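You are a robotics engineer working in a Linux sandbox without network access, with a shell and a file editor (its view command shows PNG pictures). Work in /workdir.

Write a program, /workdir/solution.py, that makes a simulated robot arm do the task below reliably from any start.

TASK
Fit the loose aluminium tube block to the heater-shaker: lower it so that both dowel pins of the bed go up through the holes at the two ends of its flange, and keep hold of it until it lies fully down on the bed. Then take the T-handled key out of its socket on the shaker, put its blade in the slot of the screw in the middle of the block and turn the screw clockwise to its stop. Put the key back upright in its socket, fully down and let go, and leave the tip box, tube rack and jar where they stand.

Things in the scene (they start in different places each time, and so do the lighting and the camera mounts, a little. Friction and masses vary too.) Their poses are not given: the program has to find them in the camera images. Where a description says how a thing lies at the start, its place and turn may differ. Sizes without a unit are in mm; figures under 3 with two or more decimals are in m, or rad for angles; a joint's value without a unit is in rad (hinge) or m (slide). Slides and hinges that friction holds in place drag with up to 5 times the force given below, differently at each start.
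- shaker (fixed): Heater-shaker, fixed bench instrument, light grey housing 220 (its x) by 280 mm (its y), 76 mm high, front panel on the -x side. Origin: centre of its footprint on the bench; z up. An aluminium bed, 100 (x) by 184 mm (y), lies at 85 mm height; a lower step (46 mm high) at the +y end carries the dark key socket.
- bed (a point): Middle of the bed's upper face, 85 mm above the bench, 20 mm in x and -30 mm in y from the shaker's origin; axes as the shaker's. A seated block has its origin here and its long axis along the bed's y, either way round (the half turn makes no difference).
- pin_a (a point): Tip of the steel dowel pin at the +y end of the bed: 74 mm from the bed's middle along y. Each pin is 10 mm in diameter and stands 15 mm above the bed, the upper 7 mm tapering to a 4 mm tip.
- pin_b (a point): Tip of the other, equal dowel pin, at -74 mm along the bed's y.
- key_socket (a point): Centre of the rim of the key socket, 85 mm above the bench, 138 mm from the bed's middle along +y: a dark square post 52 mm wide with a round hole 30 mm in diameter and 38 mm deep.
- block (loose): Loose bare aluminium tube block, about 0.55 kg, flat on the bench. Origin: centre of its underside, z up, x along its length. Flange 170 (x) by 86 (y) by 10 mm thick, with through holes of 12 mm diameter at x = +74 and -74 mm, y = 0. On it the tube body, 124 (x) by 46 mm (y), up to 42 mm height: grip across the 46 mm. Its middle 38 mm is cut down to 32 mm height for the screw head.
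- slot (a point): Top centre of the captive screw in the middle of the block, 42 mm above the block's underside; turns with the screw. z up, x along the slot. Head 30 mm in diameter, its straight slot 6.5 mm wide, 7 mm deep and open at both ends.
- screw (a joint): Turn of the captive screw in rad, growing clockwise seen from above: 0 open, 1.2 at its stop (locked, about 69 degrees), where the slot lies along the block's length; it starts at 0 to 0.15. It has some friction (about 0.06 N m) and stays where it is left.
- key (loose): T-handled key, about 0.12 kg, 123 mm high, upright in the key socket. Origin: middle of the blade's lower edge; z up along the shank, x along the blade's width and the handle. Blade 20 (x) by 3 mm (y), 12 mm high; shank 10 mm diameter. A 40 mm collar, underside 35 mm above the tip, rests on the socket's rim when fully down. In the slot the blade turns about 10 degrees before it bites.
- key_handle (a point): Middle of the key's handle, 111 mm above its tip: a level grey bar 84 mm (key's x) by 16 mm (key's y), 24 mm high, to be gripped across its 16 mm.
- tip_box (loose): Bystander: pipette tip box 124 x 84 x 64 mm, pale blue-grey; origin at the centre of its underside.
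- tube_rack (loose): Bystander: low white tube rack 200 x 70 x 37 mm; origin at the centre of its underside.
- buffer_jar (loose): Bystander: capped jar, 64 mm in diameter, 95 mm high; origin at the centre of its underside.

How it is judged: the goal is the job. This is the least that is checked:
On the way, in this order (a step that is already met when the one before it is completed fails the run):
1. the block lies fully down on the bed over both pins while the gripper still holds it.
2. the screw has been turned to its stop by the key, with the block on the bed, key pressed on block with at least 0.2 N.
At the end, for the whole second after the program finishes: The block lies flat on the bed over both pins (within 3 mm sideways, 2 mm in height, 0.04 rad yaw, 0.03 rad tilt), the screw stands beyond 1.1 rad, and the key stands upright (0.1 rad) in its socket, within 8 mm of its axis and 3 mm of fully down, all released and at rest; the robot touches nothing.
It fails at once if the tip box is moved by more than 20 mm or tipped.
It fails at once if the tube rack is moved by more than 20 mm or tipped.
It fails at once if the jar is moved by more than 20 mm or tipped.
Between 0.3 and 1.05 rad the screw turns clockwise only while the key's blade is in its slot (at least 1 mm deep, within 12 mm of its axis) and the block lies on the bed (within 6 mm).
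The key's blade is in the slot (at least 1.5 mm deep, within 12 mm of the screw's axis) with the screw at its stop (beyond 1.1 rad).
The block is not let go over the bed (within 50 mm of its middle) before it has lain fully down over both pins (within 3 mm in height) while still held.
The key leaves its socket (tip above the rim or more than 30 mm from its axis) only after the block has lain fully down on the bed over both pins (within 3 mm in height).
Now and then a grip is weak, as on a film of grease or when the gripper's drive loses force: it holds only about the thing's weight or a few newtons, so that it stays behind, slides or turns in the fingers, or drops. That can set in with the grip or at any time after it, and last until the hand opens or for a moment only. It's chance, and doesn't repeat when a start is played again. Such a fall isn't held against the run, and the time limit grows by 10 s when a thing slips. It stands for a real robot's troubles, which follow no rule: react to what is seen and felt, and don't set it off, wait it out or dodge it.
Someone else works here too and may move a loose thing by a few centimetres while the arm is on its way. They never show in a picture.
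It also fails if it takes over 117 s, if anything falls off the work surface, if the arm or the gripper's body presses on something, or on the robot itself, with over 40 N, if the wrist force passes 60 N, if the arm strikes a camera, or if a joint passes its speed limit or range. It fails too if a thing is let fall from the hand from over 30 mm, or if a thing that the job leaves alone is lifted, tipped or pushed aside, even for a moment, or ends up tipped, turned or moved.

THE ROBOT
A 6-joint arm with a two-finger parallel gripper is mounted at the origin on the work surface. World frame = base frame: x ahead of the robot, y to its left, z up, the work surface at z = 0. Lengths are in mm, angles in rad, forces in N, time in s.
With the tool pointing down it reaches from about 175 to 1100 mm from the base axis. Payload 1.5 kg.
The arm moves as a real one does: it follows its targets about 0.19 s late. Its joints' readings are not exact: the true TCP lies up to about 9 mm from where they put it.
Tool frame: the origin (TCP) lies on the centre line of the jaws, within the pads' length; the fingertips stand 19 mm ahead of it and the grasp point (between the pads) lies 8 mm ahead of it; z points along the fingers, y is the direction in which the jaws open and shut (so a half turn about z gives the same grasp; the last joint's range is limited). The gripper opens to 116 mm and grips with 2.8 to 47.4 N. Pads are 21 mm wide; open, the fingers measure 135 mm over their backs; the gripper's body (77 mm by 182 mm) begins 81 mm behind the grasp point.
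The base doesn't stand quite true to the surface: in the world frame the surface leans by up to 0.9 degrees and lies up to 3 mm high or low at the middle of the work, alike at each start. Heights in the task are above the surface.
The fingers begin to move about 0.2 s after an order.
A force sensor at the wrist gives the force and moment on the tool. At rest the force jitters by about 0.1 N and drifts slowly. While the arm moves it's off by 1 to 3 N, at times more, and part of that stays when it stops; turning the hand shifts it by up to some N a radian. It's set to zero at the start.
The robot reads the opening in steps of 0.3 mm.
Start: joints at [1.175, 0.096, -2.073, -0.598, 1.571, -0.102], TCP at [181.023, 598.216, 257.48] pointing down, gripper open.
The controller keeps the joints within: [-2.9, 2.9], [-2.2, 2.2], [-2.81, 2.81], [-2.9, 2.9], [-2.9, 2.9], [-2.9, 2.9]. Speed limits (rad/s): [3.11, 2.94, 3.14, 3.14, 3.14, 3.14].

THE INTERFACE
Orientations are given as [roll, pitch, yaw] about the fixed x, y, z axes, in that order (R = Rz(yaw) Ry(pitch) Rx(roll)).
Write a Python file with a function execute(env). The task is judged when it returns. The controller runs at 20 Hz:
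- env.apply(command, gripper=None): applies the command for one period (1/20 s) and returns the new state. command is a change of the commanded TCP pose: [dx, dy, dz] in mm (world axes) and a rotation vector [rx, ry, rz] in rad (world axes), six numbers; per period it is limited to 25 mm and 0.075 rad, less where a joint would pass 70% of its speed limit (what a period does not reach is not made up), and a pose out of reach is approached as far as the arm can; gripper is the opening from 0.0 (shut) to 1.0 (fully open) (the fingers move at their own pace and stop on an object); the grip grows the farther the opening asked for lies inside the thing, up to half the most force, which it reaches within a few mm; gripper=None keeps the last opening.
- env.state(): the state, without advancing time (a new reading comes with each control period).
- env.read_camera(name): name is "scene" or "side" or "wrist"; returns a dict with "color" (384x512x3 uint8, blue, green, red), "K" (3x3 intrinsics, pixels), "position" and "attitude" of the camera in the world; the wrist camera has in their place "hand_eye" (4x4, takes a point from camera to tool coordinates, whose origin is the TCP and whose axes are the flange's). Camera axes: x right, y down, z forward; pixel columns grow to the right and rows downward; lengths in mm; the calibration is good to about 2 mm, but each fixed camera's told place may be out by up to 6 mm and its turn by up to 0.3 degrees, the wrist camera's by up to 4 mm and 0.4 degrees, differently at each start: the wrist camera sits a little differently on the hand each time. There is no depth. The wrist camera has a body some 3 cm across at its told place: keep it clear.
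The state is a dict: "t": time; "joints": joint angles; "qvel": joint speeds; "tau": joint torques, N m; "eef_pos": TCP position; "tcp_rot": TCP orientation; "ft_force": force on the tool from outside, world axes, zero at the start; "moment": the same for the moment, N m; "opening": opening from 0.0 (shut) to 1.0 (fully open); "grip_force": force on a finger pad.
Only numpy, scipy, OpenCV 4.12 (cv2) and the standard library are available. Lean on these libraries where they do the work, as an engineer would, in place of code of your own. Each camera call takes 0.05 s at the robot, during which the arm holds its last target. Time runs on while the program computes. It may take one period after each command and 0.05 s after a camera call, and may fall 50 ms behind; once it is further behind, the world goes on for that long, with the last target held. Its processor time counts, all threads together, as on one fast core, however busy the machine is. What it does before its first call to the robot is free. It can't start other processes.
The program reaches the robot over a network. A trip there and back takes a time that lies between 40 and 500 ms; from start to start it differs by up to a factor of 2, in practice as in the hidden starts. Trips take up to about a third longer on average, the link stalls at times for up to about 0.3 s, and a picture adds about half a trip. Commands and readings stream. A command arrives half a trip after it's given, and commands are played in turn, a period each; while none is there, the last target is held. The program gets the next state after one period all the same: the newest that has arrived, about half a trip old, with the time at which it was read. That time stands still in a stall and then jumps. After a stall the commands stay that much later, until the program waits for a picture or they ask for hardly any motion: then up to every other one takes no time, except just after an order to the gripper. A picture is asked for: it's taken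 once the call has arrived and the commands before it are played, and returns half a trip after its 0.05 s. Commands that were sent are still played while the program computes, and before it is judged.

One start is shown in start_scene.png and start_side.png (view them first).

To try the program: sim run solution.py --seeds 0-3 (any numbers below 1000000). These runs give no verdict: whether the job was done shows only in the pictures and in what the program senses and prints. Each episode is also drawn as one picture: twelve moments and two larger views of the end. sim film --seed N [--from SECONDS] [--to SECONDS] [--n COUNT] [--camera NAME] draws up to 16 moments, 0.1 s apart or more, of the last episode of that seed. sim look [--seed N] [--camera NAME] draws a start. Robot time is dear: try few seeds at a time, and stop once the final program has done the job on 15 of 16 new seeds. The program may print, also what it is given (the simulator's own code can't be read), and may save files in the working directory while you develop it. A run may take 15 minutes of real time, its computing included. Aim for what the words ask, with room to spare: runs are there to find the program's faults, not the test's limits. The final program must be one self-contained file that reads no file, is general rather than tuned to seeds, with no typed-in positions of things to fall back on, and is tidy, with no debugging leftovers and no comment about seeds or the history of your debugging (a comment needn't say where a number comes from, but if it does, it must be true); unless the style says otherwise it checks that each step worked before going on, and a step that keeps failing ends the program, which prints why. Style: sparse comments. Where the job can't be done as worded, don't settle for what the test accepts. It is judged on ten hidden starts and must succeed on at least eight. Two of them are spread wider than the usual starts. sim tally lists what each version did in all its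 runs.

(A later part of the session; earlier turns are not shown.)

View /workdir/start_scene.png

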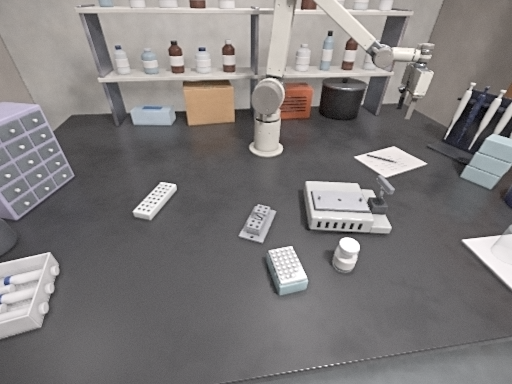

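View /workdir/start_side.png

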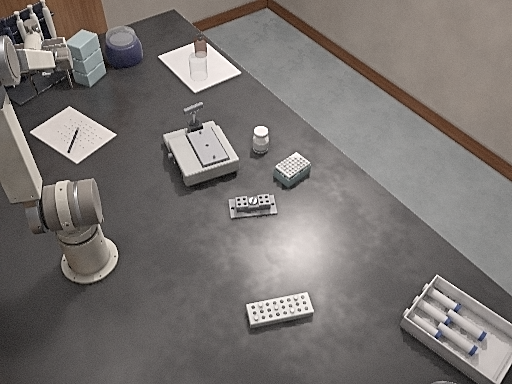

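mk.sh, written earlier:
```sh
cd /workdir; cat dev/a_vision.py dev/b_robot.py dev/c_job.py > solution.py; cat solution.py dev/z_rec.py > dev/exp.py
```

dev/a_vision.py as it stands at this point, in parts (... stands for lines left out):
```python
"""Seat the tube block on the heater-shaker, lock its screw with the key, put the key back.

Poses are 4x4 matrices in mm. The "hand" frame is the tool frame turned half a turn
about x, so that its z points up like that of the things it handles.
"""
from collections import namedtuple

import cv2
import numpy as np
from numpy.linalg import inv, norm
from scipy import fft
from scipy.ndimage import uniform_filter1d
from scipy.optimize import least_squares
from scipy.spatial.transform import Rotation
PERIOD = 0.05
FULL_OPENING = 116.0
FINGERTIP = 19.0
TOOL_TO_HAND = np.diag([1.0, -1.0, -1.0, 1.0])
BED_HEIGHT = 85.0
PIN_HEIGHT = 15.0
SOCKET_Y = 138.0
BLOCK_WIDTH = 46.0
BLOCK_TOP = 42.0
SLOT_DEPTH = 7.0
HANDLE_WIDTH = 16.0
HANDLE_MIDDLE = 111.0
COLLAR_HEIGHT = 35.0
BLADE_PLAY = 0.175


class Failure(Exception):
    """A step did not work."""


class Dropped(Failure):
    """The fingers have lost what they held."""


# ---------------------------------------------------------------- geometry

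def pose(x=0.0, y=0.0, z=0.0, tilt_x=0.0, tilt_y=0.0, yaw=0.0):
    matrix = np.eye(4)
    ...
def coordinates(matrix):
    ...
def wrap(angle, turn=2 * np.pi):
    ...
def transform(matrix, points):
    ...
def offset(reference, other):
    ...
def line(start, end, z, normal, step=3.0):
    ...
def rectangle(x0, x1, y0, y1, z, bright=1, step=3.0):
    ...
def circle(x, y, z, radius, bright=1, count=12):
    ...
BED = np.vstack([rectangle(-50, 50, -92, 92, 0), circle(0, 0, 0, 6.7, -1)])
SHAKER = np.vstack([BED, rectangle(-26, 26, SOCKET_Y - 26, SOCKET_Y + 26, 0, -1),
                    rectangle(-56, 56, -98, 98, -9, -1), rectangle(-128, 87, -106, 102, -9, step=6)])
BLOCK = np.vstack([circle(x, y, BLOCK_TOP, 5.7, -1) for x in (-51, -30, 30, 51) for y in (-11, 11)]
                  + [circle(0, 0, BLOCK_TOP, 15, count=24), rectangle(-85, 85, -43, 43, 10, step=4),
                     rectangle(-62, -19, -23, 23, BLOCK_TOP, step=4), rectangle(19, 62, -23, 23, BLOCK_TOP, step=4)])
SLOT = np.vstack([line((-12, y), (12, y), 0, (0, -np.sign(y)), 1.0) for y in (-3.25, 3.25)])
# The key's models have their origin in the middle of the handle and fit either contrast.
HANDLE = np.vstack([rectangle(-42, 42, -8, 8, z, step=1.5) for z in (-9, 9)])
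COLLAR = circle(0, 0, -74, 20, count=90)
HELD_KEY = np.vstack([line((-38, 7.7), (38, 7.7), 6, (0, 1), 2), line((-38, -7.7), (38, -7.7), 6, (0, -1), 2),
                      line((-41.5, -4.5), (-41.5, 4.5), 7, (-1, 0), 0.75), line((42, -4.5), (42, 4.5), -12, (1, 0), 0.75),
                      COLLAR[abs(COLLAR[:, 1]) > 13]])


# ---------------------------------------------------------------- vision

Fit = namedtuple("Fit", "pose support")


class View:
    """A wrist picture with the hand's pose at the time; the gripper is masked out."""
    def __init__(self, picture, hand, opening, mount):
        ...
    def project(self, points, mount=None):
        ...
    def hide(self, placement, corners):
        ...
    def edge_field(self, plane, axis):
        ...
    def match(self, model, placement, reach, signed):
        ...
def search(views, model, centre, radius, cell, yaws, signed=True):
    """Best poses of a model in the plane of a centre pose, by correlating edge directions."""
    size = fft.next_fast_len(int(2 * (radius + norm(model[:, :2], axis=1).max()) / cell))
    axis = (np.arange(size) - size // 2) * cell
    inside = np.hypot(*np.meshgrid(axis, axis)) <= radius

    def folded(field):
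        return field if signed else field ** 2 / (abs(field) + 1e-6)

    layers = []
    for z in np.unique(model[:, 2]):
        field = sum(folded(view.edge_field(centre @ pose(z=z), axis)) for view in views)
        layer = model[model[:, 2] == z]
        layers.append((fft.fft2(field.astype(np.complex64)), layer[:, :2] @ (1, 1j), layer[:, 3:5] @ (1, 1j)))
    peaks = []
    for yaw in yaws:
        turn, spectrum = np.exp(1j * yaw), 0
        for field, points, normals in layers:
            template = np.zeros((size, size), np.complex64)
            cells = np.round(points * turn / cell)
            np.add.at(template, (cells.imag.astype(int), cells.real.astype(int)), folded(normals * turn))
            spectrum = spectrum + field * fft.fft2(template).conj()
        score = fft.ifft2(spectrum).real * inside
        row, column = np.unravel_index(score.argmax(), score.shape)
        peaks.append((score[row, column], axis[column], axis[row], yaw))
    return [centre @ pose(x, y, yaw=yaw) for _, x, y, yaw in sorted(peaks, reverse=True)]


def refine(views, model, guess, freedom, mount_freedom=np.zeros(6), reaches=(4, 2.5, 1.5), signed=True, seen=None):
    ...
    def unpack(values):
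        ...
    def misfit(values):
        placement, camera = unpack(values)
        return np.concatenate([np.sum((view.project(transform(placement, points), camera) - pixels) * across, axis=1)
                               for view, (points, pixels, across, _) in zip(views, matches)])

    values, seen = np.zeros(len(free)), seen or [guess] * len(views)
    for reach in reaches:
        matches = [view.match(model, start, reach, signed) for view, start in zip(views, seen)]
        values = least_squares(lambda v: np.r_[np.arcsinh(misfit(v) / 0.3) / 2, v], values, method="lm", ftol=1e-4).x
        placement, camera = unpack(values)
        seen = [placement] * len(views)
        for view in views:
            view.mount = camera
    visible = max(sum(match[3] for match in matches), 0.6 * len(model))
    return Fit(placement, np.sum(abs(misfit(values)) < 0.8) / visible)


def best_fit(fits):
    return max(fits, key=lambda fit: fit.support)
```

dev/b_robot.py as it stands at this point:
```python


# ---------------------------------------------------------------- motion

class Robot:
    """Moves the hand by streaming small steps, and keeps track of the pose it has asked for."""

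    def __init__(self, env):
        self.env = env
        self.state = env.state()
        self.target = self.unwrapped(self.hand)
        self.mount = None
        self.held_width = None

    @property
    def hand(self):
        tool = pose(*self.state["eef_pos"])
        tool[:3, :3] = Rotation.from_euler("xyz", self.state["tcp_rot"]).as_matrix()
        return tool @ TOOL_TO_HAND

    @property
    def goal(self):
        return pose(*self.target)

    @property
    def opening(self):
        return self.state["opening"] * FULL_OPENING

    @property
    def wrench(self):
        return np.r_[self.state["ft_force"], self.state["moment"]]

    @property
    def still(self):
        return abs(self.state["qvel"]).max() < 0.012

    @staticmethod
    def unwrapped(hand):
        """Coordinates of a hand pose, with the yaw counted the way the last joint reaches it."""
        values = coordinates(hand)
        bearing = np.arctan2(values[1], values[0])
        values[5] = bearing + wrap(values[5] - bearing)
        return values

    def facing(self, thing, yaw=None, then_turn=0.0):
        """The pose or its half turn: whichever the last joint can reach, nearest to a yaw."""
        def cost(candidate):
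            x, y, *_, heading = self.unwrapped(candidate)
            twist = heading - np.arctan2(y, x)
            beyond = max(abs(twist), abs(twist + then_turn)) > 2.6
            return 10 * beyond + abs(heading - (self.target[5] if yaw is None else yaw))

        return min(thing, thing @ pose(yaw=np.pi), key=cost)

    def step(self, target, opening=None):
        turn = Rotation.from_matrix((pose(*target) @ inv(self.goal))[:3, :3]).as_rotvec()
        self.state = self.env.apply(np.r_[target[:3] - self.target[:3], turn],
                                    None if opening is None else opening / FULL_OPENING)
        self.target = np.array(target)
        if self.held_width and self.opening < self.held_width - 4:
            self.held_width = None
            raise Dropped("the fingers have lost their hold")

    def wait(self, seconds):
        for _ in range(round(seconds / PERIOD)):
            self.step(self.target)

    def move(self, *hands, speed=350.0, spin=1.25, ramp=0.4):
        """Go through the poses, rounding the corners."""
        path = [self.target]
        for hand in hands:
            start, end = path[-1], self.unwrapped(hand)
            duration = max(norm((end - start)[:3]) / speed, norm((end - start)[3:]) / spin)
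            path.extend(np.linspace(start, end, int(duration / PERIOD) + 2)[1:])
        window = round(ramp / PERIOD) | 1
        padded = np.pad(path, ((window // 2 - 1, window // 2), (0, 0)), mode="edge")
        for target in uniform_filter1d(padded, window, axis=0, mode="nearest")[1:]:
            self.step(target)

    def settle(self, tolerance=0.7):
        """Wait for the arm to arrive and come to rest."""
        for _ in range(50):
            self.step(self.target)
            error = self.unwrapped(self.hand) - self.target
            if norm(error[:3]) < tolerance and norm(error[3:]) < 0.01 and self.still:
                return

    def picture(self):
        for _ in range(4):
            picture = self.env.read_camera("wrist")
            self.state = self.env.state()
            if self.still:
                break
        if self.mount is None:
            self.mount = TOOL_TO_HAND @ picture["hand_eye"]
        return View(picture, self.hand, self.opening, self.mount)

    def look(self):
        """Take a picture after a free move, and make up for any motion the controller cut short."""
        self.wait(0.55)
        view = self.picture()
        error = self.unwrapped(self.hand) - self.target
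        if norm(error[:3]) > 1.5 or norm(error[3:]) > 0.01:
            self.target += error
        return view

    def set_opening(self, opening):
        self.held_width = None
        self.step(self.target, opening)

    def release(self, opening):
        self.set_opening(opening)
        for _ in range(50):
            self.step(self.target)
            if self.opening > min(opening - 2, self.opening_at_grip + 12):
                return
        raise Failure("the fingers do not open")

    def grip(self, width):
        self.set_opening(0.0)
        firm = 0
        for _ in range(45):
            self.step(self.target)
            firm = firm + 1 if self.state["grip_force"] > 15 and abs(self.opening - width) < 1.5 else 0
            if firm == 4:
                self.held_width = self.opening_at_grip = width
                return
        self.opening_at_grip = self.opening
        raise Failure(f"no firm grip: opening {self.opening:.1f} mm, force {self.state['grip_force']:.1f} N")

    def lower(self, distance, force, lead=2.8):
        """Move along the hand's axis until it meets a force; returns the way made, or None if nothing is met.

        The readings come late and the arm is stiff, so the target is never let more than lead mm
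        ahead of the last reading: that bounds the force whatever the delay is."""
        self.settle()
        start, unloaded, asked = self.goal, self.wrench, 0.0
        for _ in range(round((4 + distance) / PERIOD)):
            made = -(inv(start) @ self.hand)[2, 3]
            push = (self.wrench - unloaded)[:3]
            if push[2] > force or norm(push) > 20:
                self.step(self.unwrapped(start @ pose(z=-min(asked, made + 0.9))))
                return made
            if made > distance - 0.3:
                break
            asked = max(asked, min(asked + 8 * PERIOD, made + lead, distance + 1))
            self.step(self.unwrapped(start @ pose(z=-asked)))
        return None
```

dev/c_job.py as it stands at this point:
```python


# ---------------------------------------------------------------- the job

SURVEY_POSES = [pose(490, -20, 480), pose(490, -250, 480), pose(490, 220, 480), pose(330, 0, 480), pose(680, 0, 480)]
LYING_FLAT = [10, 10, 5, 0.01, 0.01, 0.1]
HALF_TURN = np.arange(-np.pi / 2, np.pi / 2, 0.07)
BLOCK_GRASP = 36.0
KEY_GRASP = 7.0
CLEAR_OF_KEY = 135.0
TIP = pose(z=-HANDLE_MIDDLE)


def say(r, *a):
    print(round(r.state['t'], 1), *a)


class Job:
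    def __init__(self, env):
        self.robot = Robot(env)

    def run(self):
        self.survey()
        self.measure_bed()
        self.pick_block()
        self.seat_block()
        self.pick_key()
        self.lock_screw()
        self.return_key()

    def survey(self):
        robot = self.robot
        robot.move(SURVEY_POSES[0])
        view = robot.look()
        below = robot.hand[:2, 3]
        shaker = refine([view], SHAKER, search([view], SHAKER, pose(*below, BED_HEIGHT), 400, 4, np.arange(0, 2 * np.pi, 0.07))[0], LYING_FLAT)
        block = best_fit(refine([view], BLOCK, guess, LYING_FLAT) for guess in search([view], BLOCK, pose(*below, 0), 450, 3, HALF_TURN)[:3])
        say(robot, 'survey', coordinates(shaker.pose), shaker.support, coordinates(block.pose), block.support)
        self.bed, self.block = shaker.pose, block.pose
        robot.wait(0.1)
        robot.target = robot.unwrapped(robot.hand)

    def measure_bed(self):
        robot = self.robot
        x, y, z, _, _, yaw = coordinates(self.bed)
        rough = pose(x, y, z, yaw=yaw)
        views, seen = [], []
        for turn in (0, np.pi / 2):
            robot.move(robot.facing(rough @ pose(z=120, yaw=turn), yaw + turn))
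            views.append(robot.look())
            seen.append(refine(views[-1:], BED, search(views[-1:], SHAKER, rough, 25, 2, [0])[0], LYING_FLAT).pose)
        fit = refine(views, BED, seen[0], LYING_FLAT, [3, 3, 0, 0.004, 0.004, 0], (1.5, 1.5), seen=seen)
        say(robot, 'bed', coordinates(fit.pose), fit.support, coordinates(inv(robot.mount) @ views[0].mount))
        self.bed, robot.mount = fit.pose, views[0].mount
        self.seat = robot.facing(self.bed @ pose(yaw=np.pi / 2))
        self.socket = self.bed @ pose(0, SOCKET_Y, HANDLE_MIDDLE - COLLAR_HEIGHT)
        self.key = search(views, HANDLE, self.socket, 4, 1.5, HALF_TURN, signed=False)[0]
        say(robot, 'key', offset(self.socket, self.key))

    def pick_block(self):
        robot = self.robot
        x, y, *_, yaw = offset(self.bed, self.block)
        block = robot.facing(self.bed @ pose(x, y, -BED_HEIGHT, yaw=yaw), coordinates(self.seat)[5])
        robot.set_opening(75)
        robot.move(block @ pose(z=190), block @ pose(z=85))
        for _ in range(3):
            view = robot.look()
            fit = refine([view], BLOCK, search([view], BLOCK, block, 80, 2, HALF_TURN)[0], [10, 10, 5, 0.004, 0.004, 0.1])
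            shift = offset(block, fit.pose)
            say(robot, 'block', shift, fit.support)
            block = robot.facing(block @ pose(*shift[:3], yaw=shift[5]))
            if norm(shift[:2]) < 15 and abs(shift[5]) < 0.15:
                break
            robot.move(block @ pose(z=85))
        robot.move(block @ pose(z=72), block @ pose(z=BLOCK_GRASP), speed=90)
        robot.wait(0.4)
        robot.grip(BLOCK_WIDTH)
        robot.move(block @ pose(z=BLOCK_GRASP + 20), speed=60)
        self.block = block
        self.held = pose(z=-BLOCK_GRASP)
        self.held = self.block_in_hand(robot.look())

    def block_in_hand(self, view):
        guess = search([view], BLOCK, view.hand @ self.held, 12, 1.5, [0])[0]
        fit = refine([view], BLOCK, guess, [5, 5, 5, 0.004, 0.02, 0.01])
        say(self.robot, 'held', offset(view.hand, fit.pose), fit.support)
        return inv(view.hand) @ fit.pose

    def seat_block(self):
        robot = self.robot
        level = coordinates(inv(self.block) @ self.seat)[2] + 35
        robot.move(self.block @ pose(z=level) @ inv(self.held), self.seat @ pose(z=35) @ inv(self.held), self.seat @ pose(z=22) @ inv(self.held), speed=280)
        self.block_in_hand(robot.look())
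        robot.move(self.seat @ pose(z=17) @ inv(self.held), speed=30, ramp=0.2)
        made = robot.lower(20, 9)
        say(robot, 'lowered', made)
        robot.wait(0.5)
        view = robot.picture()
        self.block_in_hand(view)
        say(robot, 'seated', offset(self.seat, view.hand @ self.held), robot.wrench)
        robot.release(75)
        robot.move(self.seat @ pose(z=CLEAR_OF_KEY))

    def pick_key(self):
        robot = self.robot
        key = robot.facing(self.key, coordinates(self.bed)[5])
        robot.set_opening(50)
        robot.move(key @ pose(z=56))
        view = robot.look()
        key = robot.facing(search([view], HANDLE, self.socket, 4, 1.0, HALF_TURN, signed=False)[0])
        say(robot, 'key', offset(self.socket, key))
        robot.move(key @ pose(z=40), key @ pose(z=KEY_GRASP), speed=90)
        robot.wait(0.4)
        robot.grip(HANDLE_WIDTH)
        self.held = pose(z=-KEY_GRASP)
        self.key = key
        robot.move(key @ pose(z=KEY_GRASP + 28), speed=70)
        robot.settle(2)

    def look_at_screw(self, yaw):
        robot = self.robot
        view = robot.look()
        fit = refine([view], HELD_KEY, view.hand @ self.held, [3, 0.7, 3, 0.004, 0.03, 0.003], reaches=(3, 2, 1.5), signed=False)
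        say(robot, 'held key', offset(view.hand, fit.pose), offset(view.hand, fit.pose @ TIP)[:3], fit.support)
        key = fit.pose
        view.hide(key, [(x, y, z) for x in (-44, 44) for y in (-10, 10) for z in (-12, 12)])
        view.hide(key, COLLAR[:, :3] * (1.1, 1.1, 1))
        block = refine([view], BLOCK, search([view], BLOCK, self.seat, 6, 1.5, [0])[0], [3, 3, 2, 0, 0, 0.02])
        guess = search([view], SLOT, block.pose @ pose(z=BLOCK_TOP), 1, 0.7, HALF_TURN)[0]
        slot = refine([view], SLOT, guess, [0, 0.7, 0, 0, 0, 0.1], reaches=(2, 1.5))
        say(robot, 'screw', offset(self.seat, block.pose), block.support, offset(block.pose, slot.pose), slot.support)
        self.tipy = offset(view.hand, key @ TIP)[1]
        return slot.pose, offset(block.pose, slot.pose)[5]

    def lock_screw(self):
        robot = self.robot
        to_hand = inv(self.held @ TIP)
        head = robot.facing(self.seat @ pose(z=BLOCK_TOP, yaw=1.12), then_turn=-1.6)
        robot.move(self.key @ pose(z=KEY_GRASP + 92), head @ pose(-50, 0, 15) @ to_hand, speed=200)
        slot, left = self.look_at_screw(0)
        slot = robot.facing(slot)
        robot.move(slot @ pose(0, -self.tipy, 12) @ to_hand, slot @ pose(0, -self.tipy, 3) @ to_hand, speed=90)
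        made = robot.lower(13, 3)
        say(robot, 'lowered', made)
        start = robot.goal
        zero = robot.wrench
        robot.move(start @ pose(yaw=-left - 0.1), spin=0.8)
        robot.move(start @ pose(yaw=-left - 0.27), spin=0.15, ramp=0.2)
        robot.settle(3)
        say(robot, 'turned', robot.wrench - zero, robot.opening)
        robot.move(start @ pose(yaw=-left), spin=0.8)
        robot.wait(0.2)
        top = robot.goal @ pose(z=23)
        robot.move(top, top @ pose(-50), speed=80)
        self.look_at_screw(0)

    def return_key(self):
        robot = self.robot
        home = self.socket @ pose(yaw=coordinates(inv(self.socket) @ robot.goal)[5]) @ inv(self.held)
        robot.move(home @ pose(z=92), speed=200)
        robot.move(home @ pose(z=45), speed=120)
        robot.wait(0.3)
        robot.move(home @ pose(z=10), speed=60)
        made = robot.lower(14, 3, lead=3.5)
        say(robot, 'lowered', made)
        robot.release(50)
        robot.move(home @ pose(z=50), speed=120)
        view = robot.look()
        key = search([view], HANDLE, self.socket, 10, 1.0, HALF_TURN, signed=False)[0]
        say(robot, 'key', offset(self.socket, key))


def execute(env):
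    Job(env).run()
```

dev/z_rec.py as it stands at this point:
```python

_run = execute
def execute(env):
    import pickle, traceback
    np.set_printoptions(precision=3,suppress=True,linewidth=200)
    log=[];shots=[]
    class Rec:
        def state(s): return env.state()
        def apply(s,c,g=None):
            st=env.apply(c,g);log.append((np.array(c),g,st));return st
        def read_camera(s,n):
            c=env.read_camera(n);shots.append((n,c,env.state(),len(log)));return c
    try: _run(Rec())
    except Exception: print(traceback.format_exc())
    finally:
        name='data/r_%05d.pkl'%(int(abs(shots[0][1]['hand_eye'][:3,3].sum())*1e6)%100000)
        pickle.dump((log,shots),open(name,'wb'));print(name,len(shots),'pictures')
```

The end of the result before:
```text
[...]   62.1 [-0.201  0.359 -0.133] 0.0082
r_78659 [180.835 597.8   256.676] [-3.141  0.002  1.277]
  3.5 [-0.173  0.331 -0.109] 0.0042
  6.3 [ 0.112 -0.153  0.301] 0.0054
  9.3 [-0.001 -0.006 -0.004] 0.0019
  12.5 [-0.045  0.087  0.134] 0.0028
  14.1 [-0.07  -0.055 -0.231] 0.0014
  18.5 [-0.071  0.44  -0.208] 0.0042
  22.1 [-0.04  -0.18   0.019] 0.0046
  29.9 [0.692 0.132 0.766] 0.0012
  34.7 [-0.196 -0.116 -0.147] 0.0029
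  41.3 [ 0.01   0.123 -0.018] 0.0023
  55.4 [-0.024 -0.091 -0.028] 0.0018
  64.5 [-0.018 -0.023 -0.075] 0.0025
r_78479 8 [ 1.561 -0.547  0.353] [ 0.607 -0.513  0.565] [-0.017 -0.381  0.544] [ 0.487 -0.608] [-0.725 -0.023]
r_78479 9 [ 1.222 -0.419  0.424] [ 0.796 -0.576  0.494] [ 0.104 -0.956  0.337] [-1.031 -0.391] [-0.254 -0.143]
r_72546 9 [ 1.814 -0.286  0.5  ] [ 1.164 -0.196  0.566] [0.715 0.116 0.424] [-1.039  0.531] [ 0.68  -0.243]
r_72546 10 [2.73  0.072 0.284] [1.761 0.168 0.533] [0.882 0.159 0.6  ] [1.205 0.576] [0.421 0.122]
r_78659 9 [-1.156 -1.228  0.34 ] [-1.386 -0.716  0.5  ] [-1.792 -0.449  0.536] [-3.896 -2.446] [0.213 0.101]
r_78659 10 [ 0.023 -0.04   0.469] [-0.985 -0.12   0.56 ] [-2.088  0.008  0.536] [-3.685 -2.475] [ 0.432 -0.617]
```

```bash
cd /workdir; python3 - <<'E'
s=open('dev/a_vision.py').read()
a=s.index("COLLAR = circle");b=s.index("# ---------------------------------------------------------------- vision")
s=s[:a]+'''COLLAR = circle(0, 0, -74, 19.7, count=90)
KEY_END_ON = np.vstack([line((-38, 7.6), (38, 7.6), 6, (0, 1), 3), line((-38, -7.6), (38, -7.6), 6, (0, -1), 3),
                        line((-41.5, -4), (-41.5, 4), 7, (-1, 0), 0.5), line((42, -4), (42, 4), -12, (1, 0), 0.5),
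                        COLLAR[abs(COLLAR[:, 1]) > 13]])


'''+s[b:]
a=s.index("def best_fit")
s=s[:a]+'''def locate(view, model, centres, radius, cell, yaws, freedom, enough=1.0, signed=True):
    """Search and fit around each centre pose in turn, until a fit has enough support."""
    best = Fit(centres[0], 0.0)
    for centre in centres:
        guess = search([view], model, centre, radius, cell, yaws, signed)
        fit = refine([view], model, guess, freedom, reaches=(4, 2.5, 1.5) if signed else (2, 1.5), signed=signed)
        best = max(best, fit, key=lambda candidate: candidate.support)
        if best.support >= enough:
            break
    return best
'''
s=s.replace('''    return [centre @ pose(x, y, yaw=yaw) for _, x, y, yaw in sorted(peaks, reverse=True)]''','''    _, x, y, yaw = max(peaks)
    return centre @ pose(x, y, yaw=yaw)''').replace("Best poses of a model","Best pose of a model")
s=s.replace('''        values = least_squares(lambda v: np.r_[np.arcsinh(misfit(v) / 0.3) / 2, v], values, method="lm", ftol=1e-4).x''','''        values = least_squares(lambda v: np.r_[np.arcsinh(misfit(v) / 0.3) / 2, v], values,
                               method="lm", ftol=1e-4, max_nfev=150).x''')
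s=s.replace('''    """The fingers have lost what they held."""''','''    """What the fingers held has slid out from between them."""''')
open('dev/a_vision.py','w').write(s)

s=open('dev/b_robot.py').read()
s=s.replace('''        self.held_width = None

    @property
    def hand''','''        self.held_width = None
        self.up = np.array([0.0, 0.0, 1.0])

    @property
    def hand''')
a=s.index("    def look(self)")
s=s[:a]+'''    def resync(self):
        self.target = self.unwrapped(self.hand)

    def look(self):
        """Take a picture after a free move, and allow for any motion the controller cut short."""
        self.wait(0.55)
        view = self.picture()
        error = self.unwrapped(self.hand) - self.target
        if self.still and (norm(error[:3]) > 2.5 or norm(error[3:]) > 0.015):
            self.resync()
        return view

    def open(self, opening):
        self.held_width = None
        self.step(self.target, opening)

    def release(self, opening):
        self.open(opening)
        for _ in range(50):
            self.step(self.target)
            if abs(self.opening - opening) < 4:
                return
        raise Failure("the fingers do not open")

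    def grip(self, width):
        self.open(0.0)
        firm = 0
        for _ in range(45):
            self.step(self.target)
            firm = firm + 1 if self.state["grip_force"] > 15 and abs(self.opening - width) < 1.5 else 0
            if firm == 4:
                self.held_width = width
                return
        raise Failure(f"no firm grip: opening {self.opening:.1f} mm, force {self.state['grip_force']:.1f} N")

    def lower(self, expected, force, lead=2.0):
        """Go down to a contact expected some mm below; returns the way made, or None if nothing is met.

        The readings come late and the arm is stiff, so the target is never let more than lead mm
        ahead of the last reading: that bounds the force whatever the delay is."""
        start, origin, unloaded, asked = self.target, self.hand[:3, 3], self.wrench, 0.0
        down = np.r_[-self.up, 0, 0, 0]
        for _ in range(round((6 + expected) / PERIOD)):
            made = (origin - self.hand[:3, 3]) @ self.up
            push = (self.wrench - unloaded)[:3]
            if push @ self.up > force or norm(push) > 20:
                self.step(start + down * min(asked, made + 0.7))
                return made
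            if made > expected + 3:
                break
            speed = 2 * lead if asked < expected - 1 else 1.2
            asked = max(asked, min(asked + speed * PERIOD, made + lead))
            self.step(start + down * asked)
        return None

    def twist(self, expected):
        """Turn clockwise to a stop expected at an angle; returns whether the grip bore the torque."""
        start, asked, running = self.goal, 0.0, self.wrench[5]
        while asked < expected + 0.25:
            made = -coordinates(inv(start) @ self.hand)[5]
            if self.opening > self.held_width + 2.5:
                return False
            if made < expected - 0.03:
                running += 0.3 * (self.wrench[5] - running)
            elif self.wrench[5] - running > 0.1:
                self.step(self.unwrapped(start @ pose(yaw=-min(asked, made + 0.02))))
                break
            asked += PERIOD * np.clip(5 * (expected - asked), 0.08, 0.7)
            self.step(self.unwrapped(start @ pose(yaw=-asked)))
        return True
'''
open('dev/b_robot.py','w').write(s)
E
cat > dev/c_job.py <<'E'


# ---------------------------------------------------------------- the job

SURVEY_POSES = [pose(x, y, 480) for x, y in ((490, -20), (490, -250), (490, 220), (330, 0), (680, 0))]
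HALF_TURN = np.arange(-np.pi / 2, np.pi / 2, 0.07)
FULL_TURN = np.arange(-np.pi, np.pi, 0.07)
LEVEL = [10, 10, 5, 0.01, 0.01, 0.1]
TILTED = [10, 10, 15, 0.2, 0.2, 0.1]

# Where things should sit in the hand. The key is a little off centre so that the camera sees both its ends.
BLOCK_GRASP = pose(z=-36)
KEY_GRASP = pose(3, 0, -7)
TIP = pose(z=-HANDLE_MIDDLE)

# Heights of the hand, the carried block and the carried key's tip above the bed.
HAND_CLEARANCE = 135.0
BLOCK_CLEARANCE = 35.0
KEY_CLEARANCE = BLOCK_TOP + 26


def retry(name, action, recover, attempts=4):
    for attempt in range(1, attempts + 1):
        try:
            return action()
        except Failure as failure:
            if attempt == attempts:
                raise Failure(f"{name} failed {attempts} times; the last time: {failure}") from None
            print(f"{name}: {failure}; trying again")
            recover()


class Job:
    def __init__(self, env):
        self.robot = Robot(env)
        self.bed = self.seat = self.socket = self.block = self.bench_spot = self.key = self.held = None

    def run(self):
        view = self.find_shaker()
        self.find_block(view)
        self.measure_bed()
        retry("fitting the block", self.fit_block, self.recover_block)
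        retry("locking the screw", self.use_key, self.recover_key, attempts=3)
        self.check_result()

    def height(self, thing):
        return (inv(self.bed) @ thing)[2, 3]

    def at_height(self, thing, height):
        """The pose moved straight up or down to a height above the bed."""
        return pose(*self.robot.up * (height - self.height(thing))) @ thing

    def survey(self):
        """Yield pictures of the bench from high up."""
        for hand in SURVEY_POSES:
            self.robot.move(hand)
            yield self.robot.look()

    # ------------------------------------------------------------ finding things

    def find_shaker(self):
        for view in self.survey():
            fit = locate(view, SHAKER, [pose(*view.hand[:2, 3], BED_HEIGHT)], 420, 4, FULL_TURN, LEVEL)
            if fit.support > 0.6:
                self.bed = fit.pose
                return view
        raise Failure("the shaker is not to be seen")

    def find_block(self, first_view=None):
        """Look for the block on the bench and, in case it has fallen there, on the shaker."""
        for view in chain([first_view] if first_view else [], self.survey()):
            bench = pose(*view.hand[:2, 3], self.bed[2, 3] - BED_HEIGHT)
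            fit = locate(view, BLOCK, [bench], 450, 3, HALF_TURN, LEVEL)
            if fit.support < 0.75:
                planes = [self.bed @ pose(z=z) for z in (5, -10, -35, -60)]
                other = locate(view, BLOCK, planes, 220, 3, HALF_TURN, TILTED, enough=0.75)
                fit = max(fit, other, key=lambda candidate: candidate.support)
            if fit.support > 0.55:
                self.block = fit.pose
                return
        raise Failure("the block is not to be seen")

    def measure_bed(self):
        """Two pictures a quarter turn apart give the bed's pose and the camera's true place on the hand."""
        robot = self.robot
        x, y, z, _, _, yaw = coordinates(self.bed)
        rough = pose(x, y, z, yaw=yaw)
        views, seen = [], []
        for turn in (0, np.pi / 2):
            robot.move(robot.facing(rough @ pose(z=122, yaw=turn), yaw + turn))
            views.append(robot.look())
            seen.append(refine(views[-1:], BED, search(views[-1:], SHAKER, rough, 25, 2, [0]), LEVEL).pose)
        robot.resync()
        fit = refine(views, BED, seen[0], LEVEL, [3, 3, 0, 0.004, 0.004, 0], (1.5, 1.5), seen=seen)
        if fit.support < 0.75:
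            raise Failure("the close pictures of the bed do not agree")
        self.bed, robot.mount, robot.up = fit.pose, views[0].mount, fit.pose[:3, 2]
        self.seat = robot.facing(self.bed @ pose(yaw=np.pi / 2))
        self.socket = self.bed @ pose(0, SOCKET_Y, HANDLE_MIDDLE - COLLAR_HEIGHT)
        yaw = offset(self.socket, search(views, HANDLE, self.socket, 3, 1.5, HALF_TURN, signed=False))[5]
        self.key = self.socket @ pose(yaw=yaw)

    def has_slipped(self, view, model, slips, signed):
        """Compare where the thing should be in the hand with where it may have slid or turned to."""
        expected = view.hand @ self.held
        steady = refine([view], model, expected, [0.7, 0.7, 0.7, 0.003, 0.005, 0.003], reaches=(2, 1.5), signed=signed)
        if steady.support > 0.72:
            return False
        centres = [expected @ pose(z=z, tilt_y=pitch) for z, pitch in slips]
        fit = locate(view, model, centres, 8, 1.0, [0], [3, 0.7, 3, 0.003, 0.05, 0.003], 0.85, signed)
        change = offset(expected, fit.pose)
        if fit.support < steady.support + 0.12 or (norm(change[:3]) < 2.5 and abs(change[4]) < 0.04):
            return False
        self.held = inv(view.hand) @ fit.pose
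        return True

    def block_has_slipped(self, view):
        return self.has_slipped(view, BLOCK, product((0, -7, -14, -21, 6), (0, 0.15, -0.15)), signed=True)

    def key_has_slipped(self, view):
        return self.has_slipped(view, KEY_END_ON, product((0, -5, -10, -15, -20, 6), (0, 0.08, -0.08, 0.17, -0.17)),
                                signed=False)

    # ------------------------------------------------------------ the block

    def is_seated(self, block):
        x, y, z, *angles = offset(self.seat, block)
        return np.hypot(x, y) < 4 and abs(z) < 2.5 and norm(angles) < 0.035

    def fit_block(self):
        self.grasp_block()
        if not self.is_seated(self.block):
            self.lift_block()
            self.carry_block(self.seat, PIN_HEIGHT + 7)
        self.seat_block()
        self.robot.release(70)
        self.robot.move(self.at_height(self.robot.goal, HAND_CLEARANCE))

    def grasp_block(self):
        robot = self.robot
        block = robot.facing(self.block, coordinates(self.seat)[5])
        robot.open(75)
        robot.move(self.at_height(block @ pose(z=85), HAND_CLEARANCE), block @ pose(z=85))
        for _ in range(4):
            fit = locate(robot.look(), BLOCK, [block], 80, 2, HALF_TURN, TILTED)
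            if fit.support < 0.55:
                raise Failure("the block is not where it was")
            x, y, z, *tilt, yaw = offset(self.bed, fit.pose)
            found = fit.pose if norm(tilt) > 0.035 else self.bed @ pose(x, y, z, yaw=yaw)
            shift, block = offset(block, found), robot.facing(found)
            if norm(shift[:3]) < 15 and norm(shift[3:]) < 0.12:
                break
            robot.move(block @ pose(z=85))
        self.block, self.held = block, BLOCK_GRASP
        if self.bench_spot is None:
            self.bench_spot = block
        robot.move(block @ pose(z=72), block @ inv(self.held), speed=90)
        robot.wait(0.4)
        robot.grip(BLOCK_WIDTH)

    def lift_block(self):
        robot = self.robot
        robot.move(self.at_height(robot.goal, self.height(robot.goal) + 18), speed=60)
        view = robot.look()
        fit = locate(view, BLOCK, [view.hand @ self.held], 6, 1.5, [0], [3, 3, 3, 0.003, 0.01, 0.01])
        change = offset(view.hand @ self.held, fit.pose)
        if fit.support < 0.55 or abs(change[2]) > 3.5 or abs(change[4]) > 0.05:
            raise Failure("the block has slipped in the fingers")
        self.held = inv(view.hand) @ fit.pose

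    def carry_block(self, place, gap):
        robot, to_hand = self.robot, inv(self.held)
        travel = max(BLOCK_CLEARANCE, self.height(robot.goal @ self.held))
        if norm(offset(place, robot.goal @ self.held)[:2]) > 10:
            robot.move(self.at_height(robot.goal @ self.held, travel) @ to_hand, speed=250)
            robot.move(self.at_height(place, travel) @ to_hand, speed=280)
        robot.move(place @ pose(z=gap) @ to_hand, speed=150, ramp=0.3)
        self.block_has_slipped(robot.look())

    def lower_block(self, place, gap):
        self.robot.move(place @ pose(z=gap) @ inv(self.held), speed=30, ramp=0.2)
        self.robot.settle()
        self.robot.lower(gap, 9)
        self.robot.wait(0.4)
        view = self.robot.picture()
        self.block_has_slipped(view)
        return view.hand @ self.held

    def seat_block(self):
        gap = 0 if self.is_seated(self.block) else PIN_HEIGHT + 2
        if not self.is_seated(self.lower_block(self.seat, gap)):
            self.carry_block(self.seat, PIN_HEIGHT + 7)
            if not self.is_seated(self.lower_block(self.seat, PIN_HEIGHT + 2)):
                raise Failure("the block does not go down over the pins")

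    def recover_block(self):
        """Put the block back on the bench if it still hangs in the fingers, then find it anew."""
        robot = self.robot
        robot.held_width = None
        robot.settle(3)
        if robot.opening > 20 and robot.state["grip_force"] > 0.5:
            self.block_has_slipped(robot.picture())
            block = robot.hand @ self.held
            resting = norm(offset(self.block, block)[:3]) < 3 or self.is_seated(block)
            if not resting:
                spot = robot.facing(self.bench_spot)
                self.carry_block(spot, 12)
                if robot.opening > 20:
                    self.lower_block(spot, 5)
        robot.release(75)
        robot.move(self.at_height(robot.goal, HAND_CLEARANCE + 40))
        self.find_block()

    # ------------------------------------------------------------ the key

    def use_key(self):
        self.grasp_key()
        try:
            self.lock_screw()
        finally:
            if self.robot.held_width:
                self.return_key()

    def see_key_in_socket(self):
        robot = self.robot
        robot.open(50)
        robot.move(robot.facing(self.key) @ pose(z=50) @ inv(KEY_GRASP))
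        view = robot.look()
        return view

    def grasp_key(self):
        robot = self.robot
        self.key = robot.facing(self.key, coordinates(self.bed)[5])
        robot.open(50)
        robot.move(self.key @ pose(z=50) @ inv(KEY_GRASP))
        view = robot.look()
        found = search([view], HANDLE, self.socket, 4, 1.0, HALF_TURN, signed=False)
        self.key = robot.facing(self.socket @ pose(yaw=offset(self.socket, found)[5]))
        self.held = KEY_GRASP
        hand = self.key @ inv(self.held)
        robot.move(hand @ pose(z=33), hand, speed=90)
        robot.wait(0.4)
        robot.grip(HANDLE_WIDTH)
        robot.move(hand @ pose(z=18), speed=60)
        if self.key_has_slipped(robot.look()):
            self.lower_key_into_socket()
            raise Failure("the key has slipped in the fingers")
        robot.move(self.at_height(self.key, KEY_CLEARANCE + HANDLE_MIDDLE) @ inv(self.held), speed=200)

    def see_slot(self, yaw):
        """Hold the key beside the screw; returns the slot's pose and its angle from the stop."""
        robot = self.robot
        beside = self.seat @ pose(z=KEY_CLEARANCE, yaw=yaw)
        robot.move(robot.facing(beside, then_turn=-yaw - 0.45) @ pose(-47) @ inv(self.held @ TIP), speed=200)
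        view = robot.look()
        self.key_has_slipped(view)
        key = view.hand @ self.held
        view.hide(key, list(product((-44, 44), (-10, 10), (-12, 12))))
        view.hide(key, COLLAR[:, :3] * (1.1, 1.1, 1))
        block = locate(view, BLOCK, [self.seat], 6, 1.5, [0], [3, 3, 2, 0, 0, 0.02])
        slot = locate(view, SLOT, [block.pose @ pose(z=BLOCK_TOP)], 1, 0.7, HALF_TURN, [0, 0.7, 0, 0, 0, 0.1])
        if block.support < 0.45 or slot.support < 0.45:
            raise Failure("the screw is not to be seen")
        return robot.facing(slot.pose), wrap(offset(block.pose, slot.pose)[5] - 0.6, np.pi) + 0.6

    def lock_screw(self):
        robot = self.robot
        slot, left = self.see_slot(1.12)
        sideways = iter((0.0, 1.6, -1.6, 3.0, -3.0))
        nudge = next(sideways)
        for _ in range(5):
            if left < 0.05:
                return
            blade = slot @ pose(KEY_GRASP[0, 3], nudge)
            to_hand = inv(self.held @ TIP)
            robot.move(blade @ pose(z=KEY_CLEARANCE - BLOCK_TOP) @ to_hand, blade @ pose(z=3) @ to_hand, speed=90)
            robot.settle()
            made = robot.lower(3 + SLOT_DEPTH, 3, lead=2.5)
            if made is not None and made < 3 + SLOT_DEPTH / 2:
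                nudge = next(sideways, 0.0)
            else:
                if made is None or self.held is not KEY_GRASP:
                    self.regrip_key(blade @ pose(z=-SLOT_DEPTH))
                self.turn_screw(blade @ pose(z=-SLOT_DEPTH), left)
            robot.move(self.at_height(robot.goal @ self.held @ TIP, KEY_CLEARANCE) @ inv(self.held @ TIP), speed=100)
            slot, left = self.see_slot(offset(self.seat, robot.goal)[5])
        if left >= 0.05:
            raise Failure(f"the screw is still {left:.2f} rad from its stop")

    def turn_screw(self, blade, left):
        robot = self.robot
        start = robot.goal
        if robot.twist(left + BLADE_PLAY):
            robot.wait(0.7)
            firm = robot.lower(0, 2) is not None
            turned = left
        else:
            robot.wait(1.2)
            prised = np.arctan((robot.opening - HANDLE_WIDTH) / 24)
            firm, turned = False, -coordinates(inv(start) @ robot.hand)[5] - prised - BLADE_PLAY / 2
        robot.move(robot.goal @ pose(yaw=-coordinates(inv(start) @ robot.goal)[5] - turned), spin=0.8)
        robot.wait(0.3)
        if not firm:
            self.regrip_key(blade @ pose(-KEY_GRASP[0, 3]) @ pose(yaw=-turned) @ pose(KEY_GRASP[0, 3]))

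    def regrip_key(self, blade):
        """Take a fresh hold while the key stands in the slot, kept upright by the barely opened fingers."""
        robot = self.robot
        print("the key gives in the fingers; gripping it again")
        robot.release(26)
        self.held = KEY_GRASP
        robot.move(blade @ inv(self.held @ TIP), speed=40, spin=0.4)
        robot.settle()
        robot.grip(HANDLE_WIDTH)
        robot.lower(0, 3)

    def return_key(self):
        robot = self.robot
        self.key = self.socket @ pose(yaw=coordinates(inv(self.socket) @ robot.goal)[5])
        above = self.at_height(self.key, KEY_CLEARANCE + HANDLE_MIDDLE)
        robot.move(self.at_height(robot.goal @ self.held, self.height(above)) @ inv(self.held), above @ inv(self.held), speed=200)
        robot.move(self.key @ pose(z=COLLAR_HEIGHT + 10) @ inv(self.held), speed=150)
        robot.wait(0.3)
        self.lower_key_into_socket()

    def lower_key_into_socket(self):
        robot = self.robot
        gap = min(10, self.height(robot.goal @ self.held) - self.height(self.key))
        robot.move(self.key @ pose(z=gap) @ inv(self.held), speed=60)
        robot.settle()
        robot.lower(gap, 3, lead=3.0)
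        robot.release(50)
        robot.move(self.at_height(robot.goal, HAND_CLEARANCE), speed=120)

    def recover_key(self):
        robot = self.robot
        robot.release(50)
        robot.move(self.at_height(robot.goal, max(HAND_CLEARANCE, self.height(robot.goal))))

    def check_result(self):
        view = self.robot.look()
        fit = locate(view, KEY_END_ON, [self.key], 6, 1.0, [0], [3, 3, 2, 0.02, 0.02, 0.05], signed=False)
        x, y, z, *_ = offset(self.socket, fit.pose)
        if fit.support < 0.35 or np.hypot(x, y) > 7:
            raise Failure("the key is not seen in its socket")


def execute(env):
    try:
        Job(env).run()
        print("done")
    except Failure as failure:
        print(f"stopped: {failure}")
E
sed -i 's/^from collections import namedtuple/from collections import namedtuple\nfrom itertools import chain, product/' dev/a_vision.py
cat > dev/z_rec.py <<'E'

_run = execute
_now = [0.0]
def _say(*a): print('%.1f'%_now[0],*a)
def _wrap(owner,name,fmt):
    f=owner[name] if isinstance(owner,dict) else getattr(owner,name)
    def g(*a,**k):
        r=f(*a,**k);fmt(a,r);return r
    if isinstance(owner,dict): owner[name]=g
    else: setattr(owner,name,g)
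_names={id(v):k for k,v in list(globals().items()) if isinstance(v,np.ndarray)}
_wrap(globals(),'locate',lambda a,r:_say(' ',_names[id(a[1])],len(a[2]),offset(a[2][0],r.pose).round(2 if 0 else 3),round(r.support,2)))
_wrap(Robot,'lower',lambda a,r:_say('lower',a[1],r and round(r,2),a[0].wrench[:3].round(1)))
_wrap(Robot,'twist',lambda a,r:_say('twist',round(a[1],3),r,a[0].wrench[5].round(2)))
_wrap(Job,'has_slipped',lambda a,r:r and _say('SLIPPED',coordinates(a[0].held)))
_wrap(Job,'measure_bed',lambda a,r:_say('bed',coordinates(a[0].bed),'key',offset(a[0].socket,a[0].key)[5].round(2)))
_wrap(Job,'see_slot',lambda a,r:_say('left',round(r[1],3)))
def execute(env):
    import pickle, traceback
    np.set_printoptions(precision=3,suppress=True,linewidth=200)
    log=[];shots=[]
    class Rec:
        def state(s): return env.state()
        def apply(s,c,g=None):
            st=env.apply(c,g);log.append((np.array(c),g,st));_now[0]=st['t'];return st
        def read_camera(s,n):
            c=env.read_camera(n);shots.append((n,c,env.state(),len(log)));_now[0]=env.state()['t'];return c
    try: _run(Rec())
    except Exception: print(traceback.format_exc())
    finally:
        name='data/r_%05d.pkl'%(int(abs(shots[0][1]['hand_eye'][:3,3].sum())*1e6)%100000)
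        pickle.dump((log,shots),open(name,'wb'));print(name,len(shots),'pictures')
E
sh dev/mk.sh; sim run dev/exp.py --seeds 4-7
```

```text
seed 4: stopped at 117.01 s: out of time (117.01 s, 2.84 s of it while the program computed)
  peaks (forces smoothed over 0.04 s; joint_speed as a share of its limit): {'wrist_N': 19.87, 'joint_speed': 0.42}
  printed:
    3.4   SHAKER 1 [ 88.246 156.995  -5.311   0.005  -0.001  -0.288] 0.81
    3.4   BLOCK 1 [  78.917 -111.382   -2.132    0.005    0.004    0.662] 0.98
    8.9 bed [580.738 136.306  78.052   0.002   0.011  -0.286] key -0.38
    11.6   BLOCK 1 [ 1.299 -0.862 -1.256  0.007  0.001  0.001] 0.85
    15.7   BLOCK 1 [ 1.134  0.25   1.149  0.002 -0.008  0.002] 0.82
    29.6 lower 17.0 16.14 [-7.6 -0.7  4.8]
    30.5   BLOCK 15 [-0.025  0.044 -0.269  0.    -0.005 -0.   ] 0.7
    42.6   KEY_END_ON 30 [ 1.503  0.062  4.118  0.    -0.01  -0.001] 0.82
    42.6 SLIPPED [ 4.503  0.062 -2.882  0.    -0.01  -0.001]
    42.6   BLOCK 1 [-0.695  0.031 -0.847  0.     0.    -0.001] 0.96
    42.6   SLOT 1 [-0.704 -0.698 -0.     0.     0.     1.147] 1.0
    42.6 left 1.147
    46.9 lower 10.0 6.34 [2.1 7.  3.3]
    49.4   BLOCK 1 [-1.118  0.799 -1.247  0.     0.     0.001] 0.93
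    49.4   SLOT 1 [-0.716 -0.693 -0.     0.     0.     1.151] 1.0
    49.4 left 1.151
    53.0 lower 10.0 6.15 [2.1 6.5 3.2]
    55.5   BLOCK 1 [-1.224  0.685 -1.135  0.     0.     0.001] 0.94
    55.5   SLOT 1 [-0.657 -0.719  0.     0.     0.     1.149] 1.0
    55.5 left 1.149
    59.4 lower 10.0 6.24 [2.9 8.6 4.4]
    61.9   BLOCK 1 [-1.318  0.739 -1.21   0.     0.     0.001] 0.93
    61.9   SLOT 1 [-0.652 -0.721  0.    -0.     0.     1.148] 1.0
    61.9 left 1.148
    66.5 lower 10.0 0.16 [ 0.1  6.8 11.8]
    68.9   BLOCK 1 [-1.279  0.807 -1.238  0.     0.     0.001] 0.94
    68.9   SLOT 1 [-0.655 -0.72   0.     0.     0.     1.149] 1.0
    68.9 left 1.149
    73.0 lower 10.0 6.22 [ 5.4 10.3  4.2]
    75.6   KEY_END_ON 30 [-2.509  1.634 -4.134 -0.003 -0.018  0.002] 0.76
    75.6   BLOCK 1 [-1.29   0.697 -1.18   0.     0.     0.   ] 0.93
    75.6   SLOT 1 [-0.648 -0.723  0.    -0.    -0.     1.146] 1.0
    75.6 left 1.146
    81.3 lower 10 5.3 [1.  6.9 4.1]
    locking the screw: the screw is still 1.15 rad from its stop; trying again
    89.9   KEY_END_ON 30 [-1.117  0.746  7.309 -0.     0.004  0.001] 0.64
    89.9 SLIPPED [ 1.883  0.746  0.309 -0.     0.004  0.001]
    92.7 lower 10 3.28 [1.9 6.2 2.7]
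    locking the screw: the key has slipped in the fingers; trying again
    100.9   KEY_END_ON 30 [ -3.224  -0.992 -13.817  -0.002   0.039  -0.   ] 0.6
    104.1   KEY_END_ON 30 [-1.881  0.408 -1.099 -0.001 -0.007 -0.   ] 0.77
    104.1   BLOCK 1 [-1.501  0.551 -1.049  0.     0.     0.   ] 0.95
    104.1   SLOT 1 [-0.671 -0.712  0.     0.     0.     1.153] 1.0
    104.1 left 1.153
    109.9 lower 10.0 10.69 [1.9 6.3 2.4]
    114.0 twist 1.328 True 0.1
    115.8 lower 0 0.07 [ 3.2  2.9 12.1]
    data/r_79278.pkl 22 pictures
seed 5: ran (84.08 s, 1.23 s of it while the program computed)
  peaks (forces smoothed over 0.04 s; joint_speed as a share of its limit): {'wrist_N': 15.91, 'joint_speed': 0.43}
  printed:
    3.4   SHAKER 1 [ 87.952 180.202  -4.066   0.007  -0.005  -0.151] 0.79
    3.4   BLOCK 1 [  19.857 -278.293   -1.393    0.009    0.009   -0.669] 0.94
    8.8 bed [576.137 161.307  80.568   0.002   0.015  -0.15 ] key -0.52
    12.4   BLOCK 1 [-1.84   0.749 -2.38   0.005  0.006  0.001] 0.87
    16.6   BLOCK 1 [ 2.859 -0.549  2.495  0.005  0.     0.002] 0.78
    29.5 lower 17.0 15.74 [-5.9  0.2  9.4]
    39.3   KEY_END_ON 30 [-2.707 -1.175 -0.189  0.    -0.036  0.   ] 0.8
    39.3 SLIPPED [ 0.293 -1.175 -7.189  0.    -0.036  0.   ]
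    46.2 lower 10 8.93 [ 2.9 -4.6  3.4]
    locking the screw: the key has slipped in the fingers; trying again
    56.9   KEY_END_ON 30 [ 4.993 -0.869  8.422  0.007  0.049 -0.002] 0.82
    56.9   BLOCK 1 [-1.432  2.179 -1.378  0.     0.    -0.001] 0.93
    56.9   SLOT 1 [ 0.032  0.686 -0.     0.    -0.     1.126] 1.0
    56.9 left 1.126
    62.8 lower 10.0 10.69 [ 3.8 -3.7  3.2]
    66.9 twist 1.301 True 0.05
    68.5 lower 0 0.03 [ 2.4 -4.8  9.3]
    72.1   KEY_END_ON 30 [-0.179 -0.369  2.653  0.    -0.013 -0.001] 0.87
    72.1 SLIPPED [ 2.821 -0.369 -4.347  0.    -0.013 -0.001]
    72.1   BLOCK 1 [-0.304  1.714 -1.304  0.     0.    -0.003] 0.88
    72.1   SLOT 1 [-0.706  0.499  0.     0.     0.    -0.002] 1.0
    72.1 left -0.002
    79.9 lower 10 6.46 [-0.2 -7.2  4.7]
    82.6   KEY_END_ON 1 [ 1.347 -1.992  0.532  0.014  0.016 -0.011] 0.51
    done
    data/r_74202.pkl 14 pictures
seed 6: ran (96.08 s, 1.28 s of it while the program computed)
  peaks (forces smoothed over 0.04 s; joint_speed as a share of its limit): {'wrist_N': 21.38, 'joint_speed': 0.44}
  printed:
    3.5   SHAKER 1 [ 66.518 145.426   0.501   0.014   0.002  -0.085] 0.83
    3.5   BLOCK 1 [  47.401 -315.224   -3.461    0.004    0.005    0.149] 0.92
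    9.2 bed [558.785 125.961  83.615   0.003   0.014  -0.082] key -0.03
    12.6   BLOCK 1 [ 3.952  1.07  -1.745  0.013 -0.002 -0.002] 0.85
    17.0   BLOCK 1 [ 0.648 -0.129  0.61   0.005 -0.015  0.001] 0.81
    30.3 lower 17.0 16.33 [-9.  -2.1  7. ]
    40.4   KEY_END_ON 30 [ 2.58  -0.604  6.18  -0.003  0.005  0.001] 0.77
    40.4 SLIPPED [ 5.58  -0.604 -0.82  -0.003  0.005  0.001]
    44.7 lower 10 4.39 [-0.6 -9.3 10. ]
    locking the screw: the key has slipped in the fingers; trying again
    53.1   KEY_END_ON 30 [ 2.791 -0.625  5.474  0.001  0.061  0.001] 0.77
    53.1 SLIPPED [ 5.791 -0.625 -1.526  0.001  0.061  0.001]
    56.4 lower 10 3.99 [ 0.1 -7.   6. ]
    locking the screw: the key has slipped in the fingers; trying again
    68.0   BLOCK 1 [-1.279  0.122 -0.908 -0.    -0.    -0.001] 0.95
    68.0   SLOT 1 [-0.019  0.707 -0.     0.    -0.     1.197] 1.0
    68.0 left 1.197
    74.4 lower 10.0 10.42 [ 1.2 -7.   3.1]
    78.7 twist 1.372 True 0.53
    80.6 lower 0 0.05 [-7.  -9.9 10.3]
    84.2   BLOCK 1 [-1.419  0.89  -1.066 -0.    -0.    -0.002] 0.92
    84.2   SLOT 1 [-0.693  0.533  0.     0.    -0.     0.014] 0.9
    84.2 left 0.014
    91.5 lower 10 10.32 [ -5.5 -10.6   3.5]
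    94.5   KEY_END_ON 1 [ 0.777 -0.464  0.3    0.016 -0.     0.012] 0.64
    done
    data/r_78829.pkl 16 pictures
seed 7: ran (75.48 s, 1.98 s of it while the program computed)
  peaks (forces smoothed over 0.04 s; joint_speed as a share of its limit): {'wrist_N': 18.61, 'joint_speed': 0.46}
  printed:
    3.4   SHAKER 1 [ 67.569 189.093  -1.694  -0.     -0.006  -0.185] 0.8
    3.4   BLOCK 1 [  36.703 -286.767   -2.447    0.008    0.014   -0.455] 0.84
    8.8 bed [561.124 168.23   81.716   0.003   0.015  -0.185] key 0.32
    12.2   BLOCK 1 [ 3.549  2.79  -1.771  0.009 -0.004  0.003] 0.86
    16.2   BLOCK 1 [ 0.291  0.748  0.292  0.006 -0.004  0.003] 0.84
    27.1 lower 17.0 16.1 [-9.  -1.8  6.5]
    36.0   KEY_END_ON 30 [-5.807 -0.081 -6.333 -0.001 -0.039 -0.   ] 0.8
    36.0 SLIPPED [ -2.807  -0.081 -13.333  -0.001  -0.039  -0.   ]
    43.2 lower 10 None [-0.2 -3.3 -1.4]
    locking the screw: the key has slipped in the fingers; trying again
    51.1   KEY_END_ON 30 [-2.367 -0.086 -6.147 -0.002 -0.035 -0.001] 0.71
    51.1 SLIPPED [  0.633  -0.086 -13.147  -0.002  -0.035  -0.001]
    58.0 lower 10 None [-0.  -3.1 -1.5]
    locking the screw: the key has slipped in the fingers; trying again
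    65.7   KEY_END_ON 30 [-4.38   0.218 -9.476 -0.002 -0.023 -0.001] 0.76
    65.7 SLIPPED [ -1.38    0.218 -16.476  -0.002  -0.023  -0.001]
    72.3 lower 8.52374816367464 None [-0.  -3.3 -1.3]
    stopped: locking the screw failed 3 times; the last time: the key has slipped in the fingers
    data/r_77925.pkl 13 pictures
seed 4 drawn, picture: /workdir/pics/film_11_4.png
seed 5 drawn, picture: /workdir/pics/film_11_5.png
seed 6 drawn, picture: /workdir/pics/film_11_6.png
seed 7 drawn, picture: /workdir/pics/film_11_7.png
4 run
```

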